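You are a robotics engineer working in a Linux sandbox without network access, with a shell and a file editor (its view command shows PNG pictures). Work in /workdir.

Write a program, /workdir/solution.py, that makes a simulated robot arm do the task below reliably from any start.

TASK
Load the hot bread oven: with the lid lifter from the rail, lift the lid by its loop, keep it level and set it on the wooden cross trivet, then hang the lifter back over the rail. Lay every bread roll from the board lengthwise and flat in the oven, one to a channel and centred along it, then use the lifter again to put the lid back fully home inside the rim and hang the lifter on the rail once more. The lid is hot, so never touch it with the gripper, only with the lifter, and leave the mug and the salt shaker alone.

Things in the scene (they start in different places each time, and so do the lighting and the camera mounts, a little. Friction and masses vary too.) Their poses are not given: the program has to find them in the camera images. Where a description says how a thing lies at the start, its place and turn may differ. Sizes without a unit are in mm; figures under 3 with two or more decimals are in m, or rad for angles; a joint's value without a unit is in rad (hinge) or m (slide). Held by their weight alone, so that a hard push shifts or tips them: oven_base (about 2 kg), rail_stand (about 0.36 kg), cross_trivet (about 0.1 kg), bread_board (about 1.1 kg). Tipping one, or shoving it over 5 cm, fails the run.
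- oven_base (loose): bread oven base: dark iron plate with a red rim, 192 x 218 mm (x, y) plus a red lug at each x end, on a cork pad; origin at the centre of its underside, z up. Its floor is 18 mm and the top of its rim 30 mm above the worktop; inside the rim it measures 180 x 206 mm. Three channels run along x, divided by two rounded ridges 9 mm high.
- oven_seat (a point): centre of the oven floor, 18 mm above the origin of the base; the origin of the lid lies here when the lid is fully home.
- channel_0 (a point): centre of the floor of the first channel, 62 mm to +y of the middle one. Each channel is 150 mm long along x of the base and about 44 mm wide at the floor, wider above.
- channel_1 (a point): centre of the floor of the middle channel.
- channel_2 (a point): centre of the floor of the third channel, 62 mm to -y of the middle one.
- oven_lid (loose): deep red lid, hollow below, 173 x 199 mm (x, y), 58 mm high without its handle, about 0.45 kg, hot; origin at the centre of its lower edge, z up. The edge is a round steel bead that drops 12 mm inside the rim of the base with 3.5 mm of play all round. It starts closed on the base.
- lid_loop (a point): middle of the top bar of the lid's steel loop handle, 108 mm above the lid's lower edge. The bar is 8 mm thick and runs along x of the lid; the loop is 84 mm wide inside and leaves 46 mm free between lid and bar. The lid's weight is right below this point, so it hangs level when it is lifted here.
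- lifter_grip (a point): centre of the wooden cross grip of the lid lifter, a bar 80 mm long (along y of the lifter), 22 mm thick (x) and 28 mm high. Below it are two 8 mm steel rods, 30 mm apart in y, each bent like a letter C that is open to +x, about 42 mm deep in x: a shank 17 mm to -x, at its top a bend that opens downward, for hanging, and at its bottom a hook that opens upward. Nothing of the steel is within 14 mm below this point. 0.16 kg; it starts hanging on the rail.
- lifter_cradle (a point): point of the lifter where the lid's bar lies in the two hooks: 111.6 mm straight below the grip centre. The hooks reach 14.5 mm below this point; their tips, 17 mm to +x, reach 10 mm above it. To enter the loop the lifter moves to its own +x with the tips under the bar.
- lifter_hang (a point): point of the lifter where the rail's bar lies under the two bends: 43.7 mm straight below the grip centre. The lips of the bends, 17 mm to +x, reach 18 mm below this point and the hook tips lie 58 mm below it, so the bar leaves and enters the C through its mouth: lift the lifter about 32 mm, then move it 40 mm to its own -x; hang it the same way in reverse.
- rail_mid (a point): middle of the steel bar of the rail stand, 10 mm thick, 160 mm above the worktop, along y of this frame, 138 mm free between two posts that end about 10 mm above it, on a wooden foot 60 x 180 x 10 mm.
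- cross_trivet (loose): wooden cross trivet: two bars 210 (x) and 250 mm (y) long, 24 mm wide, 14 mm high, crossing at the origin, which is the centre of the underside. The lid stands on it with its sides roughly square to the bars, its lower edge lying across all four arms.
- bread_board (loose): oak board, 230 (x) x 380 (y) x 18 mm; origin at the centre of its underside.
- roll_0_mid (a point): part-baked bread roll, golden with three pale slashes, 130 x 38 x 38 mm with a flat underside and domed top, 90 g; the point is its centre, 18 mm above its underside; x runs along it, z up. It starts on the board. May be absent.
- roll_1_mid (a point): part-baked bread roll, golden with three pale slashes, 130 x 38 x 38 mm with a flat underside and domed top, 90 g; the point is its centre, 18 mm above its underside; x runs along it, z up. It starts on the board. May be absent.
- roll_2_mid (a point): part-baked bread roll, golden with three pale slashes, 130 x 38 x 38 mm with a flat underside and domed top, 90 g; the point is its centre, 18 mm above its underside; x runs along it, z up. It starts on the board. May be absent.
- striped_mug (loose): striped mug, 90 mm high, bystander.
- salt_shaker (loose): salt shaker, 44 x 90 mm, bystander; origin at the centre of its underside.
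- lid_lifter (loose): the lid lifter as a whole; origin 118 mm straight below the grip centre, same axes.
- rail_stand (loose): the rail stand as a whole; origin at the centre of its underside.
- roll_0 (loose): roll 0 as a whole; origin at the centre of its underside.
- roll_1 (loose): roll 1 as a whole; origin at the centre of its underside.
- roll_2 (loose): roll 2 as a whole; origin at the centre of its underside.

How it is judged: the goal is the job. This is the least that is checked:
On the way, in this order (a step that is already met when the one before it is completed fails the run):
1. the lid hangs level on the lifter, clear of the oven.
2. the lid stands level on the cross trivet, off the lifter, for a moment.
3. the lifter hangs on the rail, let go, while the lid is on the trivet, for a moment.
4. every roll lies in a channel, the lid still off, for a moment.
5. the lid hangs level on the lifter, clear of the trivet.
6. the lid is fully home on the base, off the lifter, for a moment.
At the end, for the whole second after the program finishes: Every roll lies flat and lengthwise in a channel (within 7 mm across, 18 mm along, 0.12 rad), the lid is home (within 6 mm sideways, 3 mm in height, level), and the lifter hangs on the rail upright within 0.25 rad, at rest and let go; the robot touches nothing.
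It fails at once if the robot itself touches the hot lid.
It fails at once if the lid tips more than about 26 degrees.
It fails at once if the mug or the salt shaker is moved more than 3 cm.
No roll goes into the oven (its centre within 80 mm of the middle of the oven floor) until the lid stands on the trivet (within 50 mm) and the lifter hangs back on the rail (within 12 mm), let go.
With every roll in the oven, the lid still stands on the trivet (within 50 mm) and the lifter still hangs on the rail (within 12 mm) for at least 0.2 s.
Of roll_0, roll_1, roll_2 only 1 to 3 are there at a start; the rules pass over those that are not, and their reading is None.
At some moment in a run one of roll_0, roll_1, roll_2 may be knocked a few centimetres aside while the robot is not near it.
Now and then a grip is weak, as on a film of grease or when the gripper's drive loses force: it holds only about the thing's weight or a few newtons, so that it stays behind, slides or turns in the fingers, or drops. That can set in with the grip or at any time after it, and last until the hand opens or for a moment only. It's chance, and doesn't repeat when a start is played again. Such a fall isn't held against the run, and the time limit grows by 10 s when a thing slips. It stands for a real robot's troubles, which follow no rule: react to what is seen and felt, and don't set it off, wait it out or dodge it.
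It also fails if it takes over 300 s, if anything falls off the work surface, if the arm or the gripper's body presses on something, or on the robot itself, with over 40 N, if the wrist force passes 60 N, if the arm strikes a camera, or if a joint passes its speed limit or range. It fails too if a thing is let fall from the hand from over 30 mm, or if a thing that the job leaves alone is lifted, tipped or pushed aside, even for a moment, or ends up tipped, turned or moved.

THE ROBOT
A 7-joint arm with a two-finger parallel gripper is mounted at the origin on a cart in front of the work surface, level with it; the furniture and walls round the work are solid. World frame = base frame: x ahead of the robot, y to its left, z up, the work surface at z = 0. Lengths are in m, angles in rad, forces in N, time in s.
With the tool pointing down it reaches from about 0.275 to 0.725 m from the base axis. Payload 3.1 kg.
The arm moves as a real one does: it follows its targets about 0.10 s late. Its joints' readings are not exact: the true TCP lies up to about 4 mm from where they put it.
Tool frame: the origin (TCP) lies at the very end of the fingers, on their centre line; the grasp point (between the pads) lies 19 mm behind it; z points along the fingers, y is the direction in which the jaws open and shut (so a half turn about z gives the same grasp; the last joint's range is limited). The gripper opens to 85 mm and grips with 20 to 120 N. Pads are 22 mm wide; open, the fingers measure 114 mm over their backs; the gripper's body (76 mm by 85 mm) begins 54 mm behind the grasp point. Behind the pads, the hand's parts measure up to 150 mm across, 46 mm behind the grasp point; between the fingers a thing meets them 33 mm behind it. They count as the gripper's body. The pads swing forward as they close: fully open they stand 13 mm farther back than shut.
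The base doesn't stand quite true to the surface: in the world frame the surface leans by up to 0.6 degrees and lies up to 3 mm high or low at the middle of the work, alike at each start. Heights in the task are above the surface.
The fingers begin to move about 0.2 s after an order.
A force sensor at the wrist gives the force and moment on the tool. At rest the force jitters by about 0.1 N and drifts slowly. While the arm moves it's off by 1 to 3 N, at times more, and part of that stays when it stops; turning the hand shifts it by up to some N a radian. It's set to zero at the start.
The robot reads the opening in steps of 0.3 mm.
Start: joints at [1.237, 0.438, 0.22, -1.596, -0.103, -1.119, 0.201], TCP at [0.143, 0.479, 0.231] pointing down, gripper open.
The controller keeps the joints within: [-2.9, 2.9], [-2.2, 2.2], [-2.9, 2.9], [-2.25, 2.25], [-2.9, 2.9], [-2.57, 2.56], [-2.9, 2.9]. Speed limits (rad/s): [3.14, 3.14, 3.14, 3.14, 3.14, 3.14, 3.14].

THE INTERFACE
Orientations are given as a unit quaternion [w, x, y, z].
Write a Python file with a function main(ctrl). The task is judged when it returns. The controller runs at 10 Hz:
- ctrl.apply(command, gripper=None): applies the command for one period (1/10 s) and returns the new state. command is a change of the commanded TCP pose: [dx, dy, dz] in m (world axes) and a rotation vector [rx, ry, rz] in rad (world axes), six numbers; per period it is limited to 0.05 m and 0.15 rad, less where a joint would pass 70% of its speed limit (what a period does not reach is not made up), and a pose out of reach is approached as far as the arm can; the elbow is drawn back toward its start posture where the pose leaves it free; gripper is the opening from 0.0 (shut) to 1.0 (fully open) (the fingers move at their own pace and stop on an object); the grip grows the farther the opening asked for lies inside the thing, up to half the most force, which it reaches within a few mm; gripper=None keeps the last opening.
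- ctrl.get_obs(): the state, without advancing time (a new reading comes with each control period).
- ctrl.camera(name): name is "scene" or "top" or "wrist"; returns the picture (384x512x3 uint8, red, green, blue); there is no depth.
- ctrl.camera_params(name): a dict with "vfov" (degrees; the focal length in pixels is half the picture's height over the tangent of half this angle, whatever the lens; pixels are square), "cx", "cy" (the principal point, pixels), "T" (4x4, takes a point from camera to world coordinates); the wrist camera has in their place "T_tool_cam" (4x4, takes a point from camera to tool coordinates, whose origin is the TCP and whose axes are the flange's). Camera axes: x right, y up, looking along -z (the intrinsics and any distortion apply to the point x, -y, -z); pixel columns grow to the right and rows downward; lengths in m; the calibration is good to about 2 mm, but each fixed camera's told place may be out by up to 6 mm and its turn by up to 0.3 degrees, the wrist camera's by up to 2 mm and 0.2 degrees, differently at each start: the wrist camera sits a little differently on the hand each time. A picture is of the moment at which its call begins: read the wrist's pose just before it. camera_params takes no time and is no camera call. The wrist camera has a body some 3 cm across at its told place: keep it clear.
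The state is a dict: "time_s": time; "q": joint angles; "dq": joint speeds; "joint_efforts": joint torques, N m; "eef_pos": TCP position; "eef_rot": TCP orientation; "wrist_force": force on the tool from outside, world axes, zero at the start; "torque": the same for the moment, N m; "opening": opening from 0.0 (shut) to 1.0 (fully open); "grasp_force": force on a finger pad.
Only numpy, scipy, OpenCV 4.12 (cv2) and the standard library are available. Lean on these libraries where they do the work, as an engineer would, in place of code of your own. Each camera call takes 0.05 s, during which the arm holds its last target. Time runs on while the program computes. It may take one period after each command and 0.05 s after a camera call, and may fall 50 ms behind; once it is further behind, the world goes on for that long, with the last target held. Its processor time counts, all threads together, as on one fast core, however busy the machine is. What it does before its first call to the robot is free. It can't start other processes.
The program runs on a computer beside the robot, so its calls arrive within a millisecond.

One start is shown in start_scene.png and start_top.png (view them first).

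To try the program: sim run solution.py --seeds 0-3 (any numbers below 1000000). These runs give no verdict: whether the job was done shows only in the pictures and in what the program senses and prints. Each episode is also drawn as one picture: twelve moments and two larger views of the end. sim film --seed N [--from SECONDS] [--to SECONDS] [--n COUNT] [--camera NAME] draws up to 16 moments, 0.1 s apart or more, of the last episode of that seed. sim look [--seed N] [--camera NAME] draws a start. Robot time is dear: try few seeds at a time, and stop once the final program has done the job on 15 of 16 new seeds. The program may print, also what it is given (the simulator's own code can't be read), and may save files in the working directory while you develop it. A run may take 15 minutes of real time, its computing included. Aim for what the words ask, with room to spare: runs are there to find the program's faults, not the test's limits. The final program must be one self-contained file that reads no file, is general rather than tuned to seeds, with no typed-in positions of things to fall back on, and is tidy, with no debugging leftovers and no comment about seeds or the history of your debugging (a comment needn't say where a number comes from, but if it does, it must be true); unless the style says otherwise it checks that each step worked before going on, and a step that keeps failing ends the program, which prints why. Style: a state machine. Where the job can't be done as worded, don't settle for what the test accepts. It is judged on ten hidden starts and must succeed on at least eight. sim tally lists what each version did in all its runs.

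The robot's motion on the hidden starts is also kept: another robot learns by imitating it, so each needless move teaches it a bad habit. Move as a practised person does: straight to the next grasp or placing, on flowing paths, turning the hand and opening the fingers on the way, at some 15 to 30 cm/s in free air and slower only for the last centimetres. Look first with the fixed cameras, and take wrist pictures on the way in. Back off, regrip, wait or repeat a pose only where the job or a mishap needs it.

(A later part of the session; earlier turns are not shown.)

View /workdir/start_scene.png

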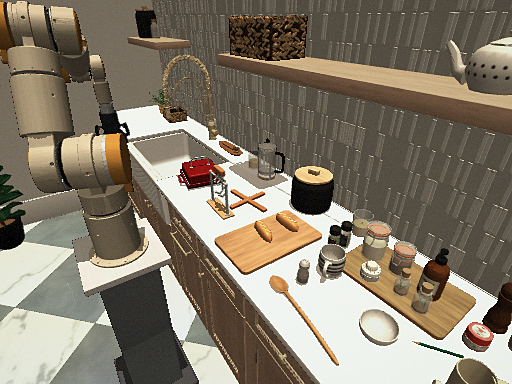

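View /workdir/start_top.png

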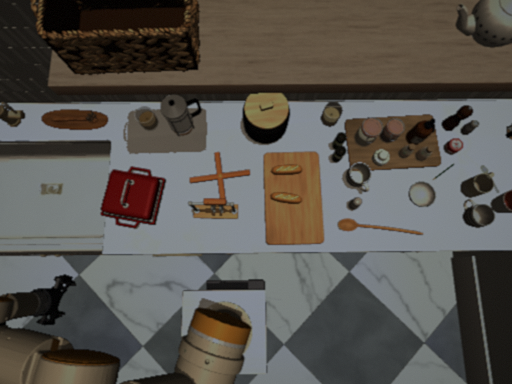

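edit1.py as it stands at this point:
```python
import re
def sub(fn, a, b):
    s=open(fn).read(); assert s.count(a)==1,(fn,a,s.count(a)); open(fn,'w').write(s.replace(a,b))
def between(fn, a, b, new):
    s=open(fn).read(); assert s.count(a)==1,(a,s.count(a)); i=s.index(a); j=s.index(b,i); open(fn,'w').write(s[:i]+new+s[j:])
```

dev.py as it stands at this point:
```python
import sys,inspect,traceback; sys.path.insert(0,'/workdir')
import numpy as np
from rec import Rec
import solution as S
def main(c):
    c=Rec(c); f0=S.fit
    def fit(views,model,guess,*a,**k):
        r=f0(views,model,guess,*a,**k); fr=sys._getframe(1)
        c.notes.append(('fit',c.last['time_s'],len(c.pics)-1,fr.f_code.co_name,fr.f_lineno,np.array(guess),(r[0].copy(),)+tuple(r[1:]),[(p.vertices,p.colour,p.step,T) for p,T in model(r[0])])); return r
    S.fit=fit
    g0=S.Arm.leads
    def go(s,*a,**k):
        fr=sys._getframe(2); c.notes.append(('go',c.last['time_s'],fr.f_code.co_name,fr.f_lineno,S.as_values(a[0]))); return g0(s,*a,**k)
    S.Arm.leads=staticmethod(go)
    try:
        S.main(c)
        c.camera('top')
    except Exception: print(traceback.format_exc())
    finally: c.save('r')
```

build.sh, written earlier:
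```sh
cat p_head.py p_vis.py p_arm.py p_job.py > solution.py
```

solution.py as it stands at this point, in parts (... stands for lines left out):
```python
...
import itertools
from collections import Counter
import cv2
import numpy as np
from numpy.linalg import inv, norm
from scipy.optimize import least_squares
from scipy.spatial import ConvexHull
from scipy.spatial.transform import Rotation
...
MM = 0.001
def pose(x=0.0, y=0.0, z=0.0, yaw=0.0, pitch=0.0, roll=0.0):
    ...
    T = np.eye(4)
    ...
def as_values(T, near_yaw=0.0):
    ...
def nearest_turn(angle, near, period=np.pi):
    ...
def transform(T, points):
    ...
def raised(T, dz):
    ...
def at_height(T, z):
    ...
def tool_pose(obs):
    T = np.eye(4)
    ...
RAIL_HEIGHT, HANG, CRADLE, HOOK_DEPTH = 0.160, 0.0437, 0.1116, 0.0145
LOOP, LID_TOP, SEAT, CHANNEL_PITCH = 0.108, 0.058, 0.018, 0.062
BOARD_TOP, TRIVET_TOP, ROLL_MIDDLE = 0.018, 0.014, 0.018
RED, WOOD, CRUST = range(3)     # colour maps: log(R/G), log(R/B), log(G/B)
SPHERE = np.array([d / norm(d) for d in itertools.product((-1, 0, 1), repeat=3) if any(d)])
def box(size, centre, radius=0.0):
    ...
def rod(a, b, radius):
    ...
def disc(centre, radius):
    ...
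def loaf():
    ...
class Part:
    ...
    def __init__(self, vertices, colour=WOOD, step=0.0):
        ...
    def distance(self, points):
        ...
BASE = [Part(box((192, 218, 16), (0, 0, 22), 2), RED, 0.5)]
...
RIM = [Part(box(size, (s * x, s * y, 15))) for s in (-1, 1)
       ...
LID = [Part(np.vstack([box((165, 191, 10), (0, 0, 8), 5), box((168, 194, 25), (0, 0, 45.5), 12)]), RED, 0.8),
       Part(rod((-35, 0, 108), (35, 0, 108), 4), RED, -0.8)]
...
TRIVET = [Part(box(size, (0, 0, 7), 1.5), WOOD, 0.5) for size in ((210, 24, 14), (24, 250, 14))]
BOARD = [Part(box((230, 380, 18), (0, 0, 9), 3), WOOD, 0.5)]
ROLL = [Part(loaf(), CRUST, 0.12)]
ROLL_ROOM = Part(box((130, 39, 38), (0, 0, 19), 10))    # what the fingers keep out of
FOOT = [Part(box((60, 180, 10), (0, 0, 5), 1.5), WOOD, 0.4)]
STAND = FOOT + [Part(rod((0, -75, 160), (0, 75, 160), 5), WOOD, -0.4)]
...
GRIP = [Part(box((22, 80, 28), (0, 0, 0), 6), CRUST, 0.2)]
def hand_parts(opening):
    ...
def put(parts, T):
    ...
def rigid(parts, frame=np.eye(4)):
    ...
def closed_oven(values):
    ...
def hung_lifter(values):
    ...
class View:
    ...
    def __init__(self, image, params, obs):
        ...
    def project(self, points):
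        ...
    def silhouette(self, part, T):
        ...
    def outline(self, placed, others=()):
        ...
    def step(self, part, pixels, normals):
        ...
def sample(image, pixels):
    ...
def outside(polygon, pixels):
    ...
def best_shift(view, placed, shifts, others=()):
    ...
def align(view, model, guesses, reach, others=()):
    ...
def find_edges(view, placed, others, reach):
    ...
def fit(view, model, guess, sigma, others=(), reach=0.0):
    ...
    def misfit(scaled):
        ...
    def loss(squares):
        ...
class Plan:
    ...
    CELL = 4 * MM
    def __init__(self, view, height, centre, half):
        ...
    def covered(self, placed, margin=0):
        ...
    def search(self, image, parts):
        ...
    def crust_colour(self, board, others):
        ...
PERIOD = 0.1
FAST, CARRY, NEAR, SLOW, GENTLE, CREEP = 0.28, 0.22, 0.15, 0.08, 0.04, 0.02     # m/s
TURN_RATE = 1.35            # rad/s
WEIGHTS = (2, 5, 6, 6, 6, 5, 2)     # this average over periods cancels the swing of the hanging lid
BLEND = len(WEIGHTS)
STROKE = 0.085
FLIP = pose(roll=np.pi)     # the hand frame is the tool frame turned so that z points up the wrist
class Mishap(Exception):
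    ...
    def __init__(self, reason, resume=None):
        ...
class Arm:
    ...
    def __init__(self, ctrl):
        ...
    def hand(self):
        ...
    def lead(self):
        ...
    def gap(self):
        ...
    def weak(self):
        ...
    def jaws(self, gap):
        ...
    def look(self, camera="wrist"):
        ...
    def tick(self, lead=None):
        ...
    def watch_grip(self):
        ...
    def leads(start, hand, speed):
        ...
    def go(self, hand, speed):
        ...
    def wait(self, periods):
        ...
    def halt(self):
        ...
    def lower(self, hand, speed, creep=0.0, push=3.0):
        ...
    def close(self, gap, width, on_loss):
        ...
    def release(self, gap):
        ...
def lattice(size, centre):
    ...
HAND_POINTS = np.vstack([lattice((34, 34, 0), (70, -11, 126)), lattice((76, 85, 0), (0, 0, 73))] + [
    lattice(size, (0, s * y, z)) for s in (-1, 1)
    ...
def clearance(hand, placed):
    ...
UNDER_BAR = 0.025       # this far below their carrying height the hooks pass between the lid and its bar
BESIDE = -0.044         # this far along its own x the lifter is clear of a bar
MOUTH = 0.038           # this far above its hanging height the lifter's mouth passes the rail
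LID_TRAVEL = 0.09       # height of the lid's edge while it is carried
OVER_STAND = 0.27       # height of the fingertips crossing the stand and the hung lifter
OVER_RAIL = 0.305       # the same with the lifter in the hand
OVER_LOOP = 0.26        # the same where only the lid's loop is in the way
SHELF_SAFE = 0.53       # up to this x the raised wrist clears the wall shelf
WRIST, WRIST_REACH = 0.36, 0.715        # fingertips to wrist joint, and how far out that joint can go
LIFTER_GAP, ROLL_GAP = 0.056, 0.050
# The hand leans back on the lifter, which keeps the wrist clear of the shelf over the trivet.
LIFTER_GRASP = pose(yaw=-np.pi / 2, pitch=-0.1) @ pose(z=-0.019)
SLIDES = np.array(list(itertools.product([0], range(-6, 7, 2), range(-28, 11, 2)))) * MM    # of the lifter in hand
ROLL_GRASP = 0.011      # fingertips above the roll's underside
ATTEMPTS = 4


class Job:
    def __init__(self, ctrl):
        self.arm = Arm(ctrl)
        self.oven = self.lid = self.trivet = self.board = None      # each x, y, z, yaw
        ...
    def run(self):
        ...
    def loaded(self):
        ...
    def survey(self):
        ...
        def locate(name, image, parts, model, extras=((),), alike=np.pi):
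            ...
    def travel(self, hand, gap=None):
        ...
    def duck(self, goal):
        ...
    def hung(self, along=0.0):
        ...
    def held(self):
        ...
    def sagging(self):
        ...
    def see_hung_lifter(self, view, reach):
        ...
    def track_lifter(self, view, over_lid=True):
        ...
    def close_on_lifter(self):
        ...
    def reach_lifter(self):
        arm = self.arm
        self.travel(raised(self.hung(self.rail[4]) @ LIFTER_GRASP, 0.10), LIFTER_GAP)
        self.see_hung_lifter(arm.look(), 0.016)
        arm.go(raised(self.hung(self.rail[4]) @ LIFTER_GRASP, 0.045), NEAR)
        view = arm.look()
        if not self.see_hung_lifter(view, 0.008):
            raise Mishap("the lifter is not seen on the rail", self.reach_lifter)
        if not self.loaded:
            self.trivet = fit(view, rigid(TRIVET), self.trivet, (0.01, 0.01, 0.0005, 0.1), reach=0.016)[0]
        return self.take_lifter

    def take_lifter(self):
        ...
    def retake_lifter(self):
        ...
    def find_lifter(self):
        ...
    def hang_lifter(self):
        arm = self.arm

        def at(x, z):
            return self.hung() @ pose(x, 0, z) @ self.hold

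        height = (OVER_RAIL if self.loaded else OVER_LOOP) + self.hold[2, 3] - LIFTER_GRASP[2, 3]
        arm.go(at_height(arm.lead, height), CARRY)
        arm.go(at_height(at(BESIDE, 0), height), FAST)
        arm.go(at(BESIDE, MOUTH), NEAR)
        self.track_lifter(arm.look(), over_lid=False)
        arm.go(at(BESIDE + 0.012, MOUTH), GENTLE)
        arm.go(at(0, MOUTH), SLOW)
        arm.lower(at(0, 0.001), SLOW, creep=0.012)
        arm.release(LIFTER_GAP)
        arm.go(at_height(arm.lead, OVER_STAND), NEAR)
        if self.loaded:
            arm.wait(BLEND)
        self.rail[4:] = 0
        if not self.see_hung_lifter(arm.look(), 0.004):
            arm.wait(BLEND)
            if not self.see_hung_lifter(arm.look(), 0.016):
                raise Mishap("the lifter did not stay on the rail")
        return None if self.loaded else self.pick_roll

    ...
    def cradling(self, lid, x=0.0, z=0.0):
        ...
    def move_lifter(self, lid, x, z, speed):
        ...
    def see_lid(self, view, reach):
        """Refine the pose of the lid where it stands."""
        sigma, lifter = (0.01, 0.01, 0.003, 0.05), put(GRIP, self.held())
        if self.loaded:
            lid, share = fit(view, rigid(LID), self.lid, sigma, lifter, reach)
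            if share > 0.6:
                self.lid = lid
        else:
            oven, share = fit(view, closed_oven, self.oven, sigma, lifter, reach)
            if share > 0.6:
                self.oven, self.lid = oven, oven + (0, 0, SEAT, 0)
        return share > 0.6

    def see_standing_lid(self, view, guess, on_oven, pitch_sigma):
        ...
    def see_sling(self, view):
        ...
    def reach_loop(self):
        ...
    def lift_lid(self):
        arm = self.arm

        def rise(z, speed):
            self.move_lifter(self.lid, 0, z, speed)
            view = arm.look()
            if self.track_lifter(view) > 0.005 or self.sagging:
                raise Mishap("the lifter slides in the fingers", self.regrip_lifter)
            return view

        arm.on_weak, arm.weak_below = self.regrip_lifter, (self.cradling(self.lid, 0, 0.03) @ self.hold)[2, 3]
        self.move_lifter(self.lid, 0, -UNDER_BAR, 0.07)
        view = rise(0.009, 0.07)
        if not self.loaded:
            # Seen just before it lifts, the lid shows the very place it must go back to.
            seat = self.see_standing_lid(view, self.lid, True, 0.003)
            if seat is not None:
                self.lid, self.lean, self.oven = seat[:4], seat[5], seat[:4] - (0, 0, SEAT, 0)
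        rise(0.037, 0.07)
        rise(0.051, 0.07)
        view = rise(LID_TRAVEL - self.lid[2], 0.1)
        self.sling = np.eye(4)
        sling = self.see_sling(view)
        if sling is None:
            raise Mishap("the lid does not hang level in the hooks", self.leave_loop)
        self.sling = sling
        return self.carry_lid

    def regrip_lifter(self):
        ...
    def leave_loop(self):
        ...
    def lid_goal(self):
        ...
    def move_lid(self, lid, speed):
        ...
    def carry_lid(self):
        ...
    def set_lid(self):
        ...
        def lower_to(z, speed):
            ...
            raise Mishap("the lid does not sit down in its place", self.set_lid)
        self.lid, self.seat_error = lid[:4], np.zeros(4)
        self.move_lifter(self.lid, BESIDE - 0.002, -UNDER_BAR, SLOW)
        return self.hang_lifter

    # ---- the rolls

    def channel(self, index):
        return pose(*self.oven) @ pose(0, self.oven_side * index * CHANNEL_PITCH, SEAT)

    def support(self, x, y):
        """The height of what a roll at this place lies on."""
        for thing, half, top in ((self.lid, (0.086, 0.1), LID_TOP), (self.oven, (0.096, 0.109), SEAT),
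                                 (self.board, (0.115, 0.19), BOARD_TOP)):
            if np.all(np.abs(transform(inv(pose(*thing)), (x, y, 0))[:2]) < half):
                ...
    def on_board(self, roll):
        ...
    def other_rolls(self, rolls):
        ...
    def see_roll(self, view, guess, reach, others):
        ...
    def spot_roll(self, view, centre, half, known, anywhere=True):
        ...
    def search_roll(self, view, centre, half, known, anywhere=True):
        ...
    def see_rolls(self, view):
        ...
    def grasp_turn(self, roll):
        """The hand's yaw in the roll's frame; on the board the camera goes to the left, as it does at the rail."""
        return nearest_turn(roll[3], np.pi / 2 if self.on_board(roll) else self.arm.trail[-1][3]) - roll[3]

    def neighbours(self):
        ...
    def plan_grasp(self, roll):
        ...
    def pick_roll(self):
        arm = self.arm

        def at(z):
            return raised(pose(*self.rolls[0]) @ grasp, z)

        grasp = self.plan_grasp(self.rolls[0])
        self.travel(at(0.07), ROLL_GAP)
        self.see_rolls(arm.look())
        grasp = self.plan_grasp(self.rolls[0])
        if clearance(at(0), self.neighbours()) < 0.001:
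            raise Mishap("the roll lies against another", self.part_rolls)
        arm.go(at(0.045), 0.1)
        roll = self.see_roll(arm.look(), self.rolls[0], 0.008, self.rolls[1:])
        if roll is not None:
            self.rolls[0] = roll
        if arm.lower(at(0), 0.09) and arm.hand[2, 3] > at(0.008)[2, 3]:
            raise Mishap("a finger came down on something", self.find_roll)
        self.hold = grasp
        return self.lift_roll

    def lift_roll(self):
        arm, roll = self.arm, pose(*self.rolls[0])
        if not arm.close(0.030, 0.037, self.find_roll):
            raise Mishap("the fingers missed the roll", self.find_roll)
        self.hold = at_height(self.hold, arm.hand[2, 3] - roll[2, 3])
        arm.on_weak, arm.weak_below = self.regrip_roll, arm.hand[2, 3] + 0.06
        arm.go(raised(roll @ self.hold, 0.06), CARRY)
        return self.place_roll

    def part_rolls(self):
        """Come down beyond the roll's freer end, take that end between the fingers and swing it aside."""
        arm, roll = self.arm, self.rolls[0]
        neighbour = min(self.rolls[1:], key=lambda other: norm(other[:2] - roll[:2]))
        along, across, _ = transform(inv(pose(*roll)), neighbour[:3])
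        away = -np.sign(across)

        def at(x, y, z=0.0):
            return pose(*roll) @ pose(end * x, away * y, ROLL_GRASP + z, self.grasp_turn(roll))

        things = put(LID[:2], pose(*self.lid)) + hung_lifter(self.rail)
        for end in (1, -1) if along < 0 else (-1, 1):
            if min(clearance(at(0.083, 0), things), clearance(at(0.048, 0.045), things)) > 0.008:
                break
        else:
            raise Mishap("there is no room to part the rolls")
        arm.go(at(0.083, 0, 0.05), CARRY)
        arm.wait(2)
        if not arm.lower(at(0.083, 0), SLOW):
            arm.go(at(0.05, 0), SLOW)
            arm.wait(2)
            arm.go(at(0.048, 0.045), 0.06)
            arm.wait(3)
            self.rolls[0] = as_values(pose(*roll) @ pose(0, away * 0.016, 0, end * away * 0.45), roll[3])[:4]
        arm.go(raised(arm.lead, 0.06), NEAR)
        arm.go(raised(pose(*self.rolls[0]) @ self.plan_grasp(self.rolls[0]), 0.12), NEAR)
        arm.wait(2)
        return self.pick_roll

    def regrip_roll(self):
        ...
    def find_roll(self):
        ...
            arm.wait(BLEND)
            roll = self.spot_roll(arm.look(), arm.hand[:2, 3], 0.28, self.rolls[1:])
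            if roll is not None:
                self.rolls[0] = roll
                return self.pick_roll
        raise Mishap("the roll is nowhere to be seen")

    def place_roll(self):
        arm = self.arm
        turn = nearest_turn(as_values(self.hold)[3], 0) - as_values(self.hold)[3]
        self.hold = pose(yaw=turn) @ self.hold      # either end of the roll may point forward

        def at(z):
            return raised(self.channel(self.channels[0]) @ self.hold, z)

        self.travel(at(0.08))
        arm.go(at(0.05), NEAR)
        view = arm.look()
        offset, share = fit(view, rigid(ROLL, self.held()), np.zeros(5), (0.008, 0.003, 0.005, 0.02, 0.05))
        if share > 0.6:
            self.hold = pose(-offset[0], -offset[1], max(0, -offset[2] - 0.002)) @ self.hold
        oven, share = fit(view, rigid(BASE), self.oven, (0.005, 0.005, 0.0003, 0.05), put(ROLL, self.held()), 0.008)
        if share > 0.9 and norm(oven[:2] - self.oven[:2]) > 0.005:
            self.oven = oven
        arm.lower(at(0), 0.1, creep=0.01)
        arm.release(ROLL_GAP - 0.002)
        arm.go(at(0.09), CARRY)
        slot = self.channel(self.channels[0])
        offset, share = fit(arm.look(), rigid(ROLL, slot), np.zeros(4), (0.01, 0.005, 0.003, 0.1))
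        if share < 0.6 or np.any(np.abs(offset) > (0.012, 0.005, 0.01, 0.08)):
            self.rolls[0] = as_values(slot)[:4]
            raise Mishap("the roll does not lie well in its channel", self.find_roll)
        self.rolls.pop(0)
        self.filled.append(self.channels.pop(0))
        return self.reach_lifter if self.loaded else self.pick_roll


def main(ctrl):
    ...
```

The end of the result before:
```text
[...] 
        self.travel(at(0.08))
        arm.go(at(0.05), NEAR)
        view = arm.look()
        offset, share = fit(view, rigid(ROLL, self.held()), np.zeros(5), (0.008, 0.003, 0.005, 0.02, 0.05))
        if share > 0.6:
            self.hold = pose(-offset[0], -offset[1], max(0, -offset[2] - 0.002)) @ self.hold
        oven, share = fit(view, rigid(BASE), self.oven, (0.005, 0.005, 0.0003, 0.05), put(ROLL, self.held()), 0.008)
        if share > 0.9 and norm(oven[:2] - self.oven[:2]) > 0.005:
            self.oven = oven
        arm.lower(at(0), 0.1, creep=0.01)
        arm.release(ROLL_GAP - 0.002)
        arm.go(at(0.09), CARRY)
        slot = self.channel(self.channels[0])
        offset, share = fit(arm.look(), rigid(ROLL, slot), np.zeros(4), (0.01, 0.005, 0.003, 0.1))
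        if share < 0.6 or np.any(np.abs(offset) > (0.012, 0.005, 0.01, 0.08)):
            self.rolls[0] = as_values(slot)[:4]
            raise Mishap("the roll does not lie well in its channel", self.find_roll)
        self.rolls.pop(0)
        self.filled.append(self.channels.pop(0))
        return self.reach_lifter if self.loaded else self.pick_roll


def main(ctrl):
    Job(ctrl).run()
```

```bash
cd /workdir && ls pics | grep _23; cat > t14.py <<'EOF'
from solution import *
import pickle,glob
ims=[]
for f in sorted(glob.glob('d/r_*.pkl')):
    d=pickle.load(open(f,'rb')); F=[n for n in d['notes'] if n[0]=='fit']
    R=[n for n in F if n[3]=='place_roll' and len(n[5])==4 and n[5].any()]
    if not R: continue
    oven=pose(*R[-1][6][0]); best=None
    for n,o,im,p in d['pics']:
        if n=='wrist' and o['time_s']>R[-1][1]+6 and abs(o['eef_pos'][1])<.15:
            v=View(im,p,o); g=np.stack(np.meshgrid(np.linspace(.12,-.12,170),np.linspace(.11,-.11,156)),-1)[...,::-1]
            uv=v.project(transform(oven,np.dstack([g,np.full(g.shape[:2],.04)]))).astype(np.float32)
            vis=np.all((uv>0)&(uv<v.size),-1).mean()
            if best is None or vis>best[0]-.1: best=(vis,cv2.remap(im[...,::-1],uv,None,1),o['time_s']-R[-1][1])
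    if best: 
        im=cv2.resize(best[1],None,fx=1.4,fy=1.4); cv2.putText(im,'%s +%.0fs'%(f[4:9],best[2]),(3,14),0,.5,(255,255,0),1); ims.append(im)
while len(ims)%7: ims.append(ims[0]*0)
cv2.imwrite('d/a.png',np.vstack([np.hstack(ims[i:i+7]) for i in range(0,len(ims),7)]))
EOF
python3 t14.py
```

View /workdir/d/a.png

```text
film_86_23.png
film_90_23.png
```

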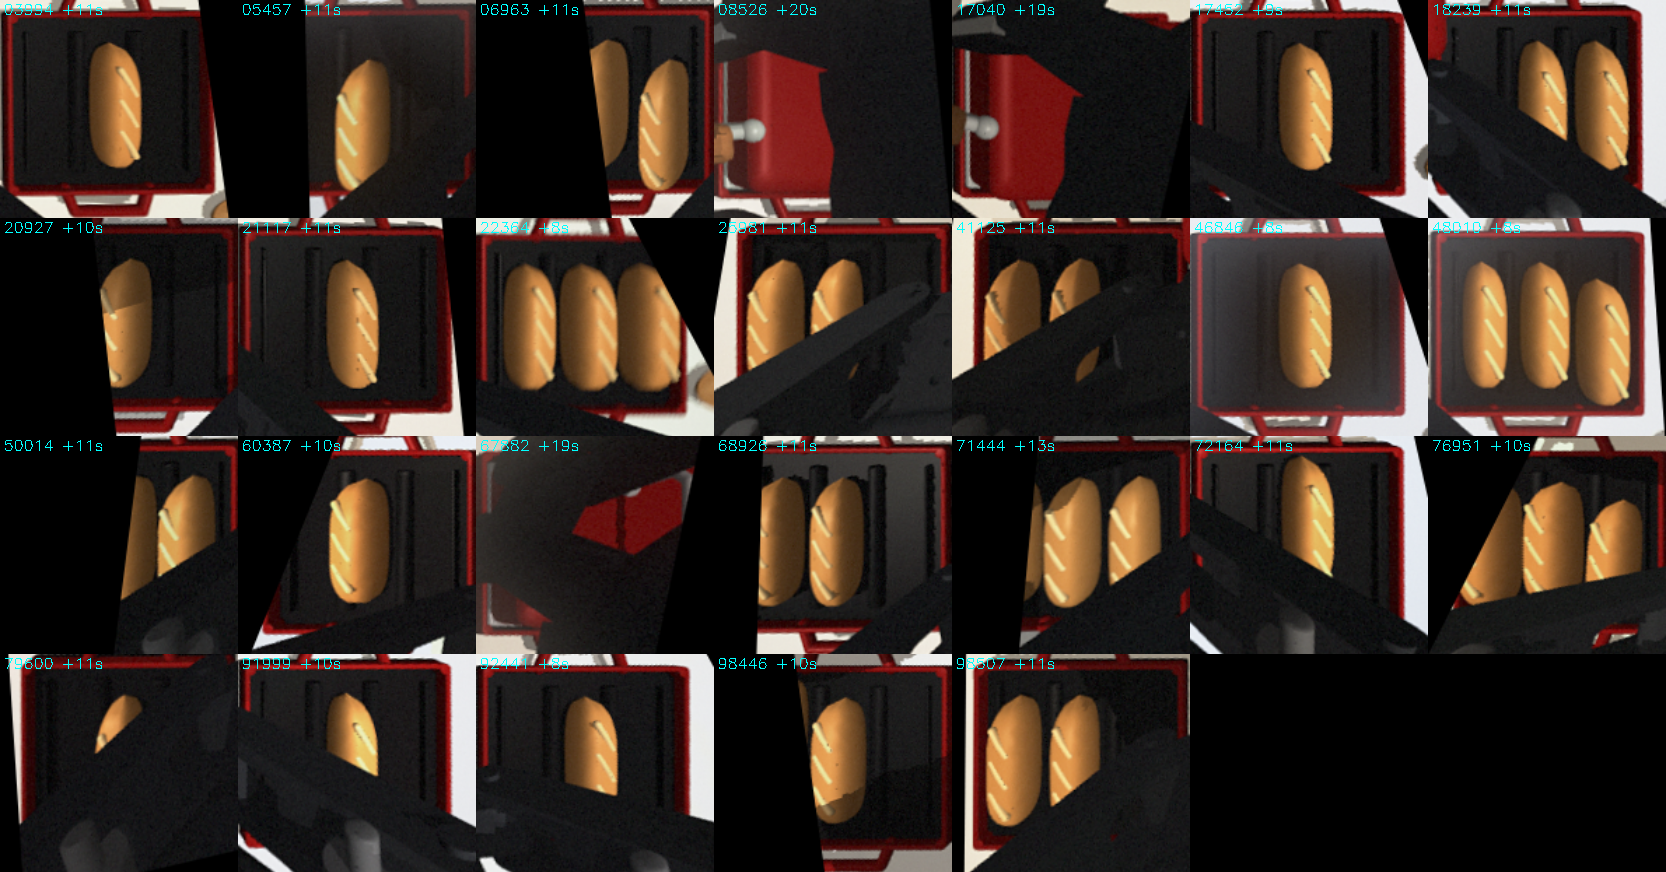

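```bash
cd /workdir && cat > t15.py <<'EOF'
from solution import *
import pickle,glob
np.set_printoptions(precision=0,suppress=True,linewidth=250)
for f in sorted(glob.glob('d/r_*.pkl')):
    d=pickle.load(open(f,'rb')); F=[n for n in d['notes'] if n[0]=='fit']
    R=[n for n in F if n[3]=='place_roll' and len(n[5])==4 and n[5].any()]
    C=[n for n in F if n[3]=='place_roll' and len(n[5])==4 and not n[5].any()]
    if not R or not C: continue
    for c in C:
        slot=c[7][0][3]; out=[]
        for n,o,im,p in d['pics'][c[2]+1:]:
            if n!='wrist': continue
            v=View(im,p,o)
            if not v.outline(put(ROLL,slot)): continue
            g,sh=fit(v,rigid(ROLL),as_values(slot)[:4],(.01,.01,.001,.1),reach=.024)
            e=as_values(inv(slot)@pose(*g))
            if sh>.6 and sum(len(q[1]) for q in v.outline(put(ROLL,pose(*g))))>40: out.append('%.0fs:%d,%d'%(o['time_s'],e[0]*1e3,e[1]*1e3))
        print(f[4:9],'%.0f'%c[1],*out)
EOF
python3 t15.py
```

```text
03994 27 32s:3,4 33s:1,4 34s:3,6 35s:3,5 35s:3,5 35s:4,4
05457 28 29s:-3,-5 36s:-14,-4 37s:-15,-4
06963 28 36s:1,-1 38s:1,-1 46s:1,-1 48s:0,-2
06963 38 46s:0,-1 48s:1,-1 57s:1,-4
06963 48 54s:-17,-5 55s:-18,-5 56s:-17,-4 57s:-18,-4
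08526 27 28s:2,4 35s:3,2 36s:3,2
17040 29 37s:1,1 39s:3,1 47s:4,3 47s:4,3
17040 39 40s:4,2 47s:4,2
17452 29 35s:3,3 37s:2,5 38s:2,4
18239 32 39s:0,1 41s:1,1 49s:3,3 50s:3,3 50s:3,3
18239 41
20927 27 35s:-3,-3 37s:-4,-3
20927 37 39s:0,0 43s:3,-2 45s:3,-4 45s:3,-4 46s:4,-3
21117 27 34s:3,3 35s:3,5 36s:3,4
22364 28 36s:2,1 38s:2,1 46s:1,3 54s:0,7
22364 38 46s:1,1 48s:1,1 54s:1,7 56s:1,8 56s:0,7
22364 48 54s:1,6 56s:1,6 56s:1,6 56s:1,6
25981 27 35s:0,0 36s:-1,-2 39s:0,-1 41s:0,-1
25981 41 42s:1,-1 47s:3,-3 47s:3,-2
41125 37 45s:1,-1 47s:4,0 48s:3,-1 53s:2,-5
41125 47 48s:3,-1 53s:4,-3 53s:5,-2
46846 27 33s:1,3 33s:1,3 35s:1,5 35s:1,4 36s:1,4
48010 27 35s:1,0 37s:1,0 45s:-15,3 47s:-15,4 53s:-14,4 53s:-14,5 56s:-15,6
48010 37 45s:1,1 47s:1,0 53s:2,2 53s:2,2 55s:2,3 56s:2,2
48010 47 48s:4,1 53s:1,0 53s:1,0 55s:1,1 56s:1,1
50014 28 36s:1,0 38s:1,0 46s:1,0 48s:0,-1
50014 38 46s:0,0 48s:1,-1
50014 48 49s:1,0
60387 27 28s:0,-2 33s:8,-5 33s:7,-5 35s:4,-3 35s:5,-2 36s:5,-2
67882 27 35s:0,0 37s:0,0 43s:3,3 43s:2,4 45s:2,6 45s:2,6
67882 37 38s:2,1 43s:3,3 43s:2,3 45s:3,5 45s:2,4
68926 28 35s:1,-1 37s:3,0 46s:2,-4
68926 37 39s:4,-2 44s:7,-5 44s:5,-6 46s:4,-4 46s:3,-3
71444 28 36s:2,0 37s:1,-1 50s:1,-1 51s:0,-3
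71444 37 50s:1,0 51s:0,-1 63s:4,-3
71444 51 53s:1,-2 53s:1,-3 60s:6,-2 60s:6,-3 74s:18,-3 74s:-22,-3
72164 28 36s:25,0 37s:25,0
76951 27 34s:1,-1 36s:1,-1 44s:2,-2 45s:0,-3
76951 36 44s:1,-1 45s:1,-1 47s:0,0 54s:2,-4
76951 45 47s:-17,0 51s:-16,-4 51s:-17,-5
79600 28 34s:14,-4 35s:9,-4
91999 27
92441 31 37s:4,3 39s:3,4 39s:3,5 40s:3,4 40s:3,4
98446 30 31s:0,2 32s:0,2 32s:0,2 36s:-2,-1 44s:-3,0 46s:-3,0
98446 36 44s:-1,0 46s:-1,-2
98446 46 47s:0,0 51s:1,-2 52s:2,-4 54s:1,-4 54s:2,-4 54s:3,-4
98507 29 36s:1,0 38s:1,-1 40s:1,-2 47s:3,-1
98507 38 40s:0,-1 40s:1,-2 44s:2,-3 45s:2,-3
```

```bash
cd /workdir && cat > e8.py <<'EOF'
from edit1 import *
J='p_job.py'
sub(J,"ATTEMPTS = 4","ROLL_PLAY = (0.009, 0.0055, 0.01, 0.08)     # how far a roll may lie off its channel: along, across, up, turned\nATTEMPTS = 4")
sub(J,'''        if not self.loaded:
            self.trivet = fit(''','''        if self.loaded:
            self.watch_oven(self.pick_roll)
        else:
            self.trivet = fit(''')
sub(J,'''        self.sling = sling
        return self.carry_lid''','''        self.sling = sling
        if self.loaded:
            self.watch_oven(self.set_lid)       # with a roll to put right, the lid goes back on the trivet
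        return self.carry_lid''')
sub(J,'''    def channel(self, index):
        return pose(*self.oven) @ pose(0, self.oven_side * index * CHANNEL_PITCH, SEAT)
''','''    def channel(self, index, oven=None):
        return pose(*self.oven if oven is None else oven) @ pose(0, self.oven_side * index * CHANNEL_PITCH, SEAT)

    def check_loaded_rolls(self, view, oven, indices, resume):
        """Put a roll that has been knocked off the middle of its channel back in work."""
        for index in indices:
            slot = self.channel(index, oven)
            roll, share = fit(view, rigid(ROLL), as_values(slot)[:4], (0.01, 0.01, 0.001, 0.1), reach=0.026)
            offset = inv(slot) @ pose(*roll)
            if share > 0.6 and np.any(np.abs(as_values(offset)[:4]) > ROLL_PLAY):
                self.filled.remove(index)
                self.channels.insert(0, index)
                self.rolls.insert(0, as_values(self.channel(index) @ offset)[:4])
                raise Mishap(f"a roll lies {norm(offset[:2, 3]) / MM:.0f} mm off the middle of its channel", resume)

    def watch_oven(self, resume):
        """Check the loaded rolls from afar, against the oven as the top camera sees it."""
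        view = self.arm.look("top")
        oven, share = fit(view, rigid(BASE), self.oven, (0.01, 0.01, 0.0005, 0.02), reach=0.02)
        if share > 0.5:
            self.check_loaded_rolls(view, oven, self.filled, resume)
''')
sub(J,'''        return nearest_turn(roll[3], np.pi / 2 if self.on_board(roll) else self.arm.trail[-1][3]) - roll[3]''',
'''        near = np.pi / 2 if self.on_board(roll) else np.clip(self.arm.trail[-1][3], -0.8, 0.8)
        return nearest_turn(roll[3], near) - roll[3]''')
sub(J,'''        self.hold = grasp
        return self.lift_roll''','''        hand = at(0)
        self.rolls[0][3] = as_values(hand)[3]       # either end of the roll may count as its front
        self.hold = inv(pose(*self.rolls[0])) @ hand
        return self.lift_roll''')
sub(J,'''        arm.go(raised(roll @ self.hold, 0.06), CARRY)
        return self.place_roll
''','''        along, across, _, yaw = as_values(inv(self.channel(self.channels[0])) @ roll)[:4]
        if abs(along) < 0.04 and abs(across) < 0.01 and abs(yaw) < 0.2:     # it only needs centring
            arm.go(raised(roll @ self.hold, 0.016), SLOW)
            return self.place_roll
        arm.go(raised(roll @ self.hold, 0.06), CARRY)
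        return self.carry_roll
''')
s=open(J).read()
i=s.index('    def place_roll'); j=s.index('\n\ndef main'); s=s[:i].rstrip()+'\n'+s[j:]
new='''    def over_channel(self, z):
        return raised(self.channel(self.channels[0]) @ self.hold, z)

    def carry_roll(self):
        self.travel(self.over_channel(0.08))
        self.arm.go(self.over_channel(0.05), NEAR)
        view = self.arm.look()
        offset, share = fit(view, rigid(ROLL, self.held()), np.zeros(5), (0.008, 0.003, 0.005, 0.02, 0.05))
        if share > 0.6:
            self.hold = pose(-offset[0], -offset[1], max(0, -offset[2] - 0.002)) @ self.hold
        oven, share = fit(view, rigid(BASE), self.oven, (0.005, 0.005, 0.0003, 0.05), put(ROLL, self.held()), 0.008)
        if share > 0.9 and norm(oven[:2] - self.oven[:2]) > 0.005:
            self.oven = oven
        return self.place_roll

    def place_roll(self):
        arm, slot = self.arm, self.channel(self.channels[0])
        arm.on_weak = None
        arm.lower(self.over_channel(0), 0.1, creep=0.01)
        arm.release(ROLL_GAP - 0.002)
        arm.go(self.over_channel(0.09), CARRY)
        view = arm.look()
        offset, share = fit(view, rigid(ROLL, slot), np.zeros(4), (0.01, 0.005, 0.003, 0.1))
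        if share < 0.6 or np.any(np.abs(offset) > ROLL_PLAY):
            self.rolls[0] = as_values(slot)[:4]
            raise Mishap("the roll does not lie well in its channel", self.find_roll)
        self.rolls.pop(0)
        self.filled.append(self.channels.pop(0))
        self.check_loaded_rolls(view, self.oven, self.filled[:-1], self.pick_roll)
        return self.reach_lifter if self.loaded else self.pick_roll

    def part_rolls'''
s=s.replace('    def part_rolls',new); open(J,'w').write(s)
EOF
python3 e8.py; sh build.sh; tail -22 solution.py; sim run dev.py --seeds 5,9,15,17 | grep -v drawn | tee o.txt; for k in $(grep -o 'r_[0-9]*$' o.txt); do echo $k; python3 show.py $k f | egrep 'watch_oven|check_loaded|place_roll'; done
```

```text
        self.arm.release(ROLL_GAP)
        return self.lift_roll

    def find_roll(self):
        """Look for the roll in work below the hand, then over the oven, the board and the middle."""
        arm = self.arm
        arm.release(ROLL_GAP)
        arm.go(at_height(arm.lead, max(arm.lead[2, 3], self.rolls[0][2] + 0.08)), NEAR)
        middle = (self.rail[0] + 0.05, self.rail[1])
        for place in (None, self.oven, self.board, middle):
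            if place is not None:
                self.travel(pose(min(place[0], SHELF_SAFE), place[1], OVER_STAND))
            arm.wait(BLEND)
            roll = self.spot_roll(arm.look(), arm.hand[:2, 3], 0.28, self.rolls[1:])
            if roll is not None:
                self.rolls[0] = roll
                return self.pick_roll
        raise Mishap("the roll is nowhere to be seen")


def main(ctrl):
    Job(ctrl).run()
seed 5: ran (55.28 s, 0.47 s of it while the program computed)
  peaks (forces smoothed over 0.04 s; joint_speed as a share of its limit): {'wrist_N': 29.25, 'joint_speed': 0.4}
  printed:
    29.6 s, reach_lifter: a roll lies 21 mm off the middle of its channel
    Done: the oven is loaded and closed, and the lifter is on the rail.
    saved r_72164
seed 9: ran (73.69 s, 0.69 s of it while the program computed)
  peaks (forces smoothed over 0.04 s; joint_speed as a share of its limit): {'wrist_N': 23.48, 'joint_speed': 0.4}
  printed:
    48.2 s, reach_lifter: a roll lies 17 mm off the middle of its channel
    Done: the oven is loaded and closed, and the lifter is on the rail.
    saved r_48010
seed 15: ran (47.61 s, 0.31 s of it while the program computed)
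  peaks (forces smoothed over 0.04 s; joint_speed as a share of its limit): {'wrist_N': 11.31, 'joint_speed': 0.63}
  printed:
    Done: the oven is loaded and closed, and the lifter is on the rail.
    saved r_05457
seed 17: ran (72.68 s, 0.58 s of it while the program computed)
  peaks (forces smoothed over 0.04 s; joint_speed as a share of its limit): {'wrist_N': 17.15, 'joint_speed': 0.66}
  printed:
    47.9 s, reach_lifter: a roll lies 16 mm off the middle of its channel
    Done: the oven is loaded and closed, and the lifter is on the rail.
    saved r_76951
4 run
r_72164
 27.7 p17 place_roll:1084 [-0.0009 -0.0001  0.0025 -0.0013] d [-0.9 -0.1  2.5 -1.3] 0.93
 29.7 p20 watch_oven:927 [ 0.4426 -0.282  -0.0001 -0.0894] d [-6.5  1.4  0.  -2.7] 1.0
 29.7 p20 check_loaded_rolls:916 [ 0.4629 -0.2882  0.0179 -0.0936] d [20.3 -6.2  0.1 -4.2] 1.0
 34.8 p23 place_roll:1084 [-0.0024 -0.0032  0.0023  0.0008] d [-2.4 -3.2  2.3  0.8] 0.97
 36.8 p26 watch_oven:927 [ 0.4427 -0.282  -0.0001 -0.0891] d [-6.5  1.4  0.  -2.4] 1.0
 36.8 p26 check_loaded_rolls:916 [ 0.4398 -0.286   0.0179 -0.0872] d [-2.8 -4.   0.   2. ] 1.0
 43.8 p34 watch_oven:927 [ 0.4426 -0.282  -0.0001 -0.0895] d [-6.6  1.4  0.  -2.8] 1.0
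 43.8 p34 check_loaded_rolls:916 [ 0.4398 -0.2861  0.0179 -0.0889] d [-2.8 -4.1  0.   0.6] 1.0
r_48010
 27.2 p17 place_roll:1084 [-0.0014 -0.0001  0.0005 -0.0019] d [-1.4 -0.1  0.5 -1.9] 0.91
 36.8 p21 place_roll:1084 [-0.0011 -0.      0.0014  0.0009] d [-1.1 -0.   1.4  0.9] 0.89
 36.8 p21 check_loaded_rolls:916 [ 0.5359 -0.3618  0.0222  0.1246] d [0.4 0.9 2.7 8.5] 0.75
 46.4 p25 place_roll:1084 [-0.0004  0.0002  0.0012 -0.0024] d [-0.4  0.2  1.2 -2.4] 0.97
 46.4 p25 check_loaded_rolls:916 [ 0.5212 -0.3616  0.0211  0.1489] d [-14.3   1.1   1.7  32.8] 0.56
 46.4 p25 check_loaded_rolls:916 [ 0.5288 -0.3014  0.0211  0.1383] d [ 0.4 -0.2  1.7 22.1] 0.64
 48.3 p28 watch_oven:927 [ 0.5303 -0.2984  0.0015  0.1109] d [ 2.   2.7  0.  -5.2] 1.0
 48.3 p28 check_loaded_rolls:916 [ 0.5199 -0.3606  0.0195  0.1081] d [-17.2  -0.6   0.   -2.9] 1.0
 53.6 p31 place_roll:1084 [-0.0003 -0.0031  0.0012  0.0007] d [-0.3 -3.1  1.2  0.7] 0.95
 53.6 p31 check_loaded_rolls:916 [ 0.5292 -0.3022  0.0215  0.1113] d [ 0.8 -1.   2.  -4.8] 0.7
 53.6 p31 check_loaded_rolls:916 [ 0.5209 -0.241   0.0193  0.0785] d [ -0.2  -1.5  -0.2 -37.7] 0.91
 55.7 p34 watch_oven:927 [ 0.5303 -0.2984  0.0015  0.1107] d [ 2.   2.7  0.  -5.4] 1.0
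 55.7 p34 check_loaded_rolls:916 [ 0.5296 -0.2993  0.0195  0.1099] d [-0.7 -0.9  0.  -0.8] 1.0
 55.7 p34 check_loaded_rolls:916 [ 0.5243 -0.2374  0.0195  0.1078] d [ 0.8 -0.6  0.  -2.9] 1.0
 55.7 p34 check_loaded_rolls:916 [ 0.5378 -0.3637  0.0195  0.1113] d [ 0.7 -3.7  0.   0.6] 1.0
 62.7 p42 watch_oven:927 [ 0.5303 -0.2984  0.0015  0.1108] d [ 2.   2.8  0.  -5.4] 1.0
 62.7 p42 check_loaded_rolls:916 [ 0.5298 -0.2993  0.0195  0.1089] d [-0.5 -0.9  0.  -1.9] 1.0
 62.7 p42 check_loaded_rolls:916 [ 0.5243 -0.2373  0.0195  0.1084] d [ 0.8 -0.5  0.  -2.4] 1.0
 62.7 p42 check_loaded_rolls:916 [ 0.5379 -0.3636  0.0195  0.1074] d [ 0.8 -3.6  0.  -3.4] 1.0
r_05457
 27.5 p17 place_roll:1084 [-0.0019  0.0002  0.0038  0.0024] d [-1.9  0.2  3.8  2.4] 0.92
 29.4 p20 watch_oven:927 [ 0.4908  0.3627  0.0057 -0.1799] d [-1.1 -0.8  0.  -3.5] 0.52
 29.4 p20 check_loaded_rolls:916 [ 0.4886  0.366   0.0238 -0.1709] d [-2.2  3.2  0.   9. ] 0.73
 36.4 p28 watch_oven:927 [ 0.4911  0.3626  0.0057 -0.1779] d [-0.8 -0.9  0.  -1.6] 0.5
r_76951
 27.2 p17 place_roll:1084 [-0.0027  0.0018  0.0027  0.0027] d [-2.7  1.8  2.7  2.7] 0.93
 36.7 p21 place_roll:1084 [-0.0015 -0.0009  0.0022  0.0012] d [-1.5 -0.9  2.2  1.2] 0.93
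 36.7 p21 check_loaded_rolls:916 [0.479  0.3508 0.0248 0.151 ] d [ -0.1   1.7   1.6 -19. ] 0.82
 46.2 p25 place_roll:1084 [-0.0015 -0.0011  0.0019 -0.0006] d [-1.5 -1.1  1.9 -0.6] 0.95
 46.2 p25 check_loaded_rolls:916 [0.4768 0.3493 0.0231 0.1509] d [ -2.4   0.2  -0.1 -19.1] 0.91
 46.2 p25 check_loaded_rolls:916 [0.4903 0.2866 0.0249 0.1589] d [  0.6  -1.4   1.7 -11.1] 0.77
 48.0 p28 watch_oven:927 [0.4824 0.2873 0.0052 0.1664] d [-7.3 -0.7  0.  -3.6] 0.51
 48.0 p28 check_loaded_rolls:916 [0.4693 0.3517 0.0232 0.1725] d [-2.8  3.2 -0.   6.1] 1.0
 48.0 p28 check_loaded_rolls:916 [0.481  0.2877 0.0232 0.1605] d [-1.4  0.4 -0.  -5.8] 1.0
 48.0 p28 check_loaded_rolls:916 [0.4763 0.224  0.0232 0.0826] d [-16.3  -2.2   0.  -83.8] 0.79
 53.1 p31 place_roll:1084 [ 0.0003 -0.001   0.0017  0.0271] d [ 0.3 -1.   1.7 27.1] 0.93
 53.1 p31 check_loaded_rolls:916 [0.4763 0.3495 0.023  0.1398] d [ -2.8   0.4  -0.2 -30.2] 0.98
 53.1 p31 check_loaded_rolls:916 [0.492  0.2872 0.0245 0.1546] d [  2.3  -0.8   1.4 -15.5] 0.75
 54.9 p34 watch_oven:927 [0.4823 0.2872 0.0052 0.1653] d [-7.3 -0.8  0.  -4.8] 0.54
 54.9 p34 check_loaded_rolls:916 [0.4692 0.3514 0.0232 0.1715] d [-2.9  3.1 -0.   6.2] 1.0
 54.9 p34 check_loaded_rolls:916 [0.4807 0.2876 0.0232 0.1639] d [-1.6  0.4 -0.  -1.4] 1.0
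 54.9 p34 check_loaded_rolls:916 [0.4946 0.2273 0.0232 0.1594] d [ 2.1  1.2  0.  -5.9] 0.72
 61.9 p42 watch_oven:927 [0.4827 0.2874 0.0052 0.1693] d [-7.  -0.6  0.  -0.7] 0.51
 61.9 p42 check_loaded_rolls:916 [0.4687 0.3515 0.0232 0.173 ] d [-3.5  3.  -0.   3.8] 1.0
 61.9 p42 check_loaded_rolls:916 [0.4811 0.2881 0.0232 0.1547] d [ -1.6   0.7  -0.  -14.6] 1.0
 61.9 p42 check_loaded_rolls:916 [0.5195 0.2426 0.0232 0.1985] d [26.4 16.4  0.  29.3] 0.07
```

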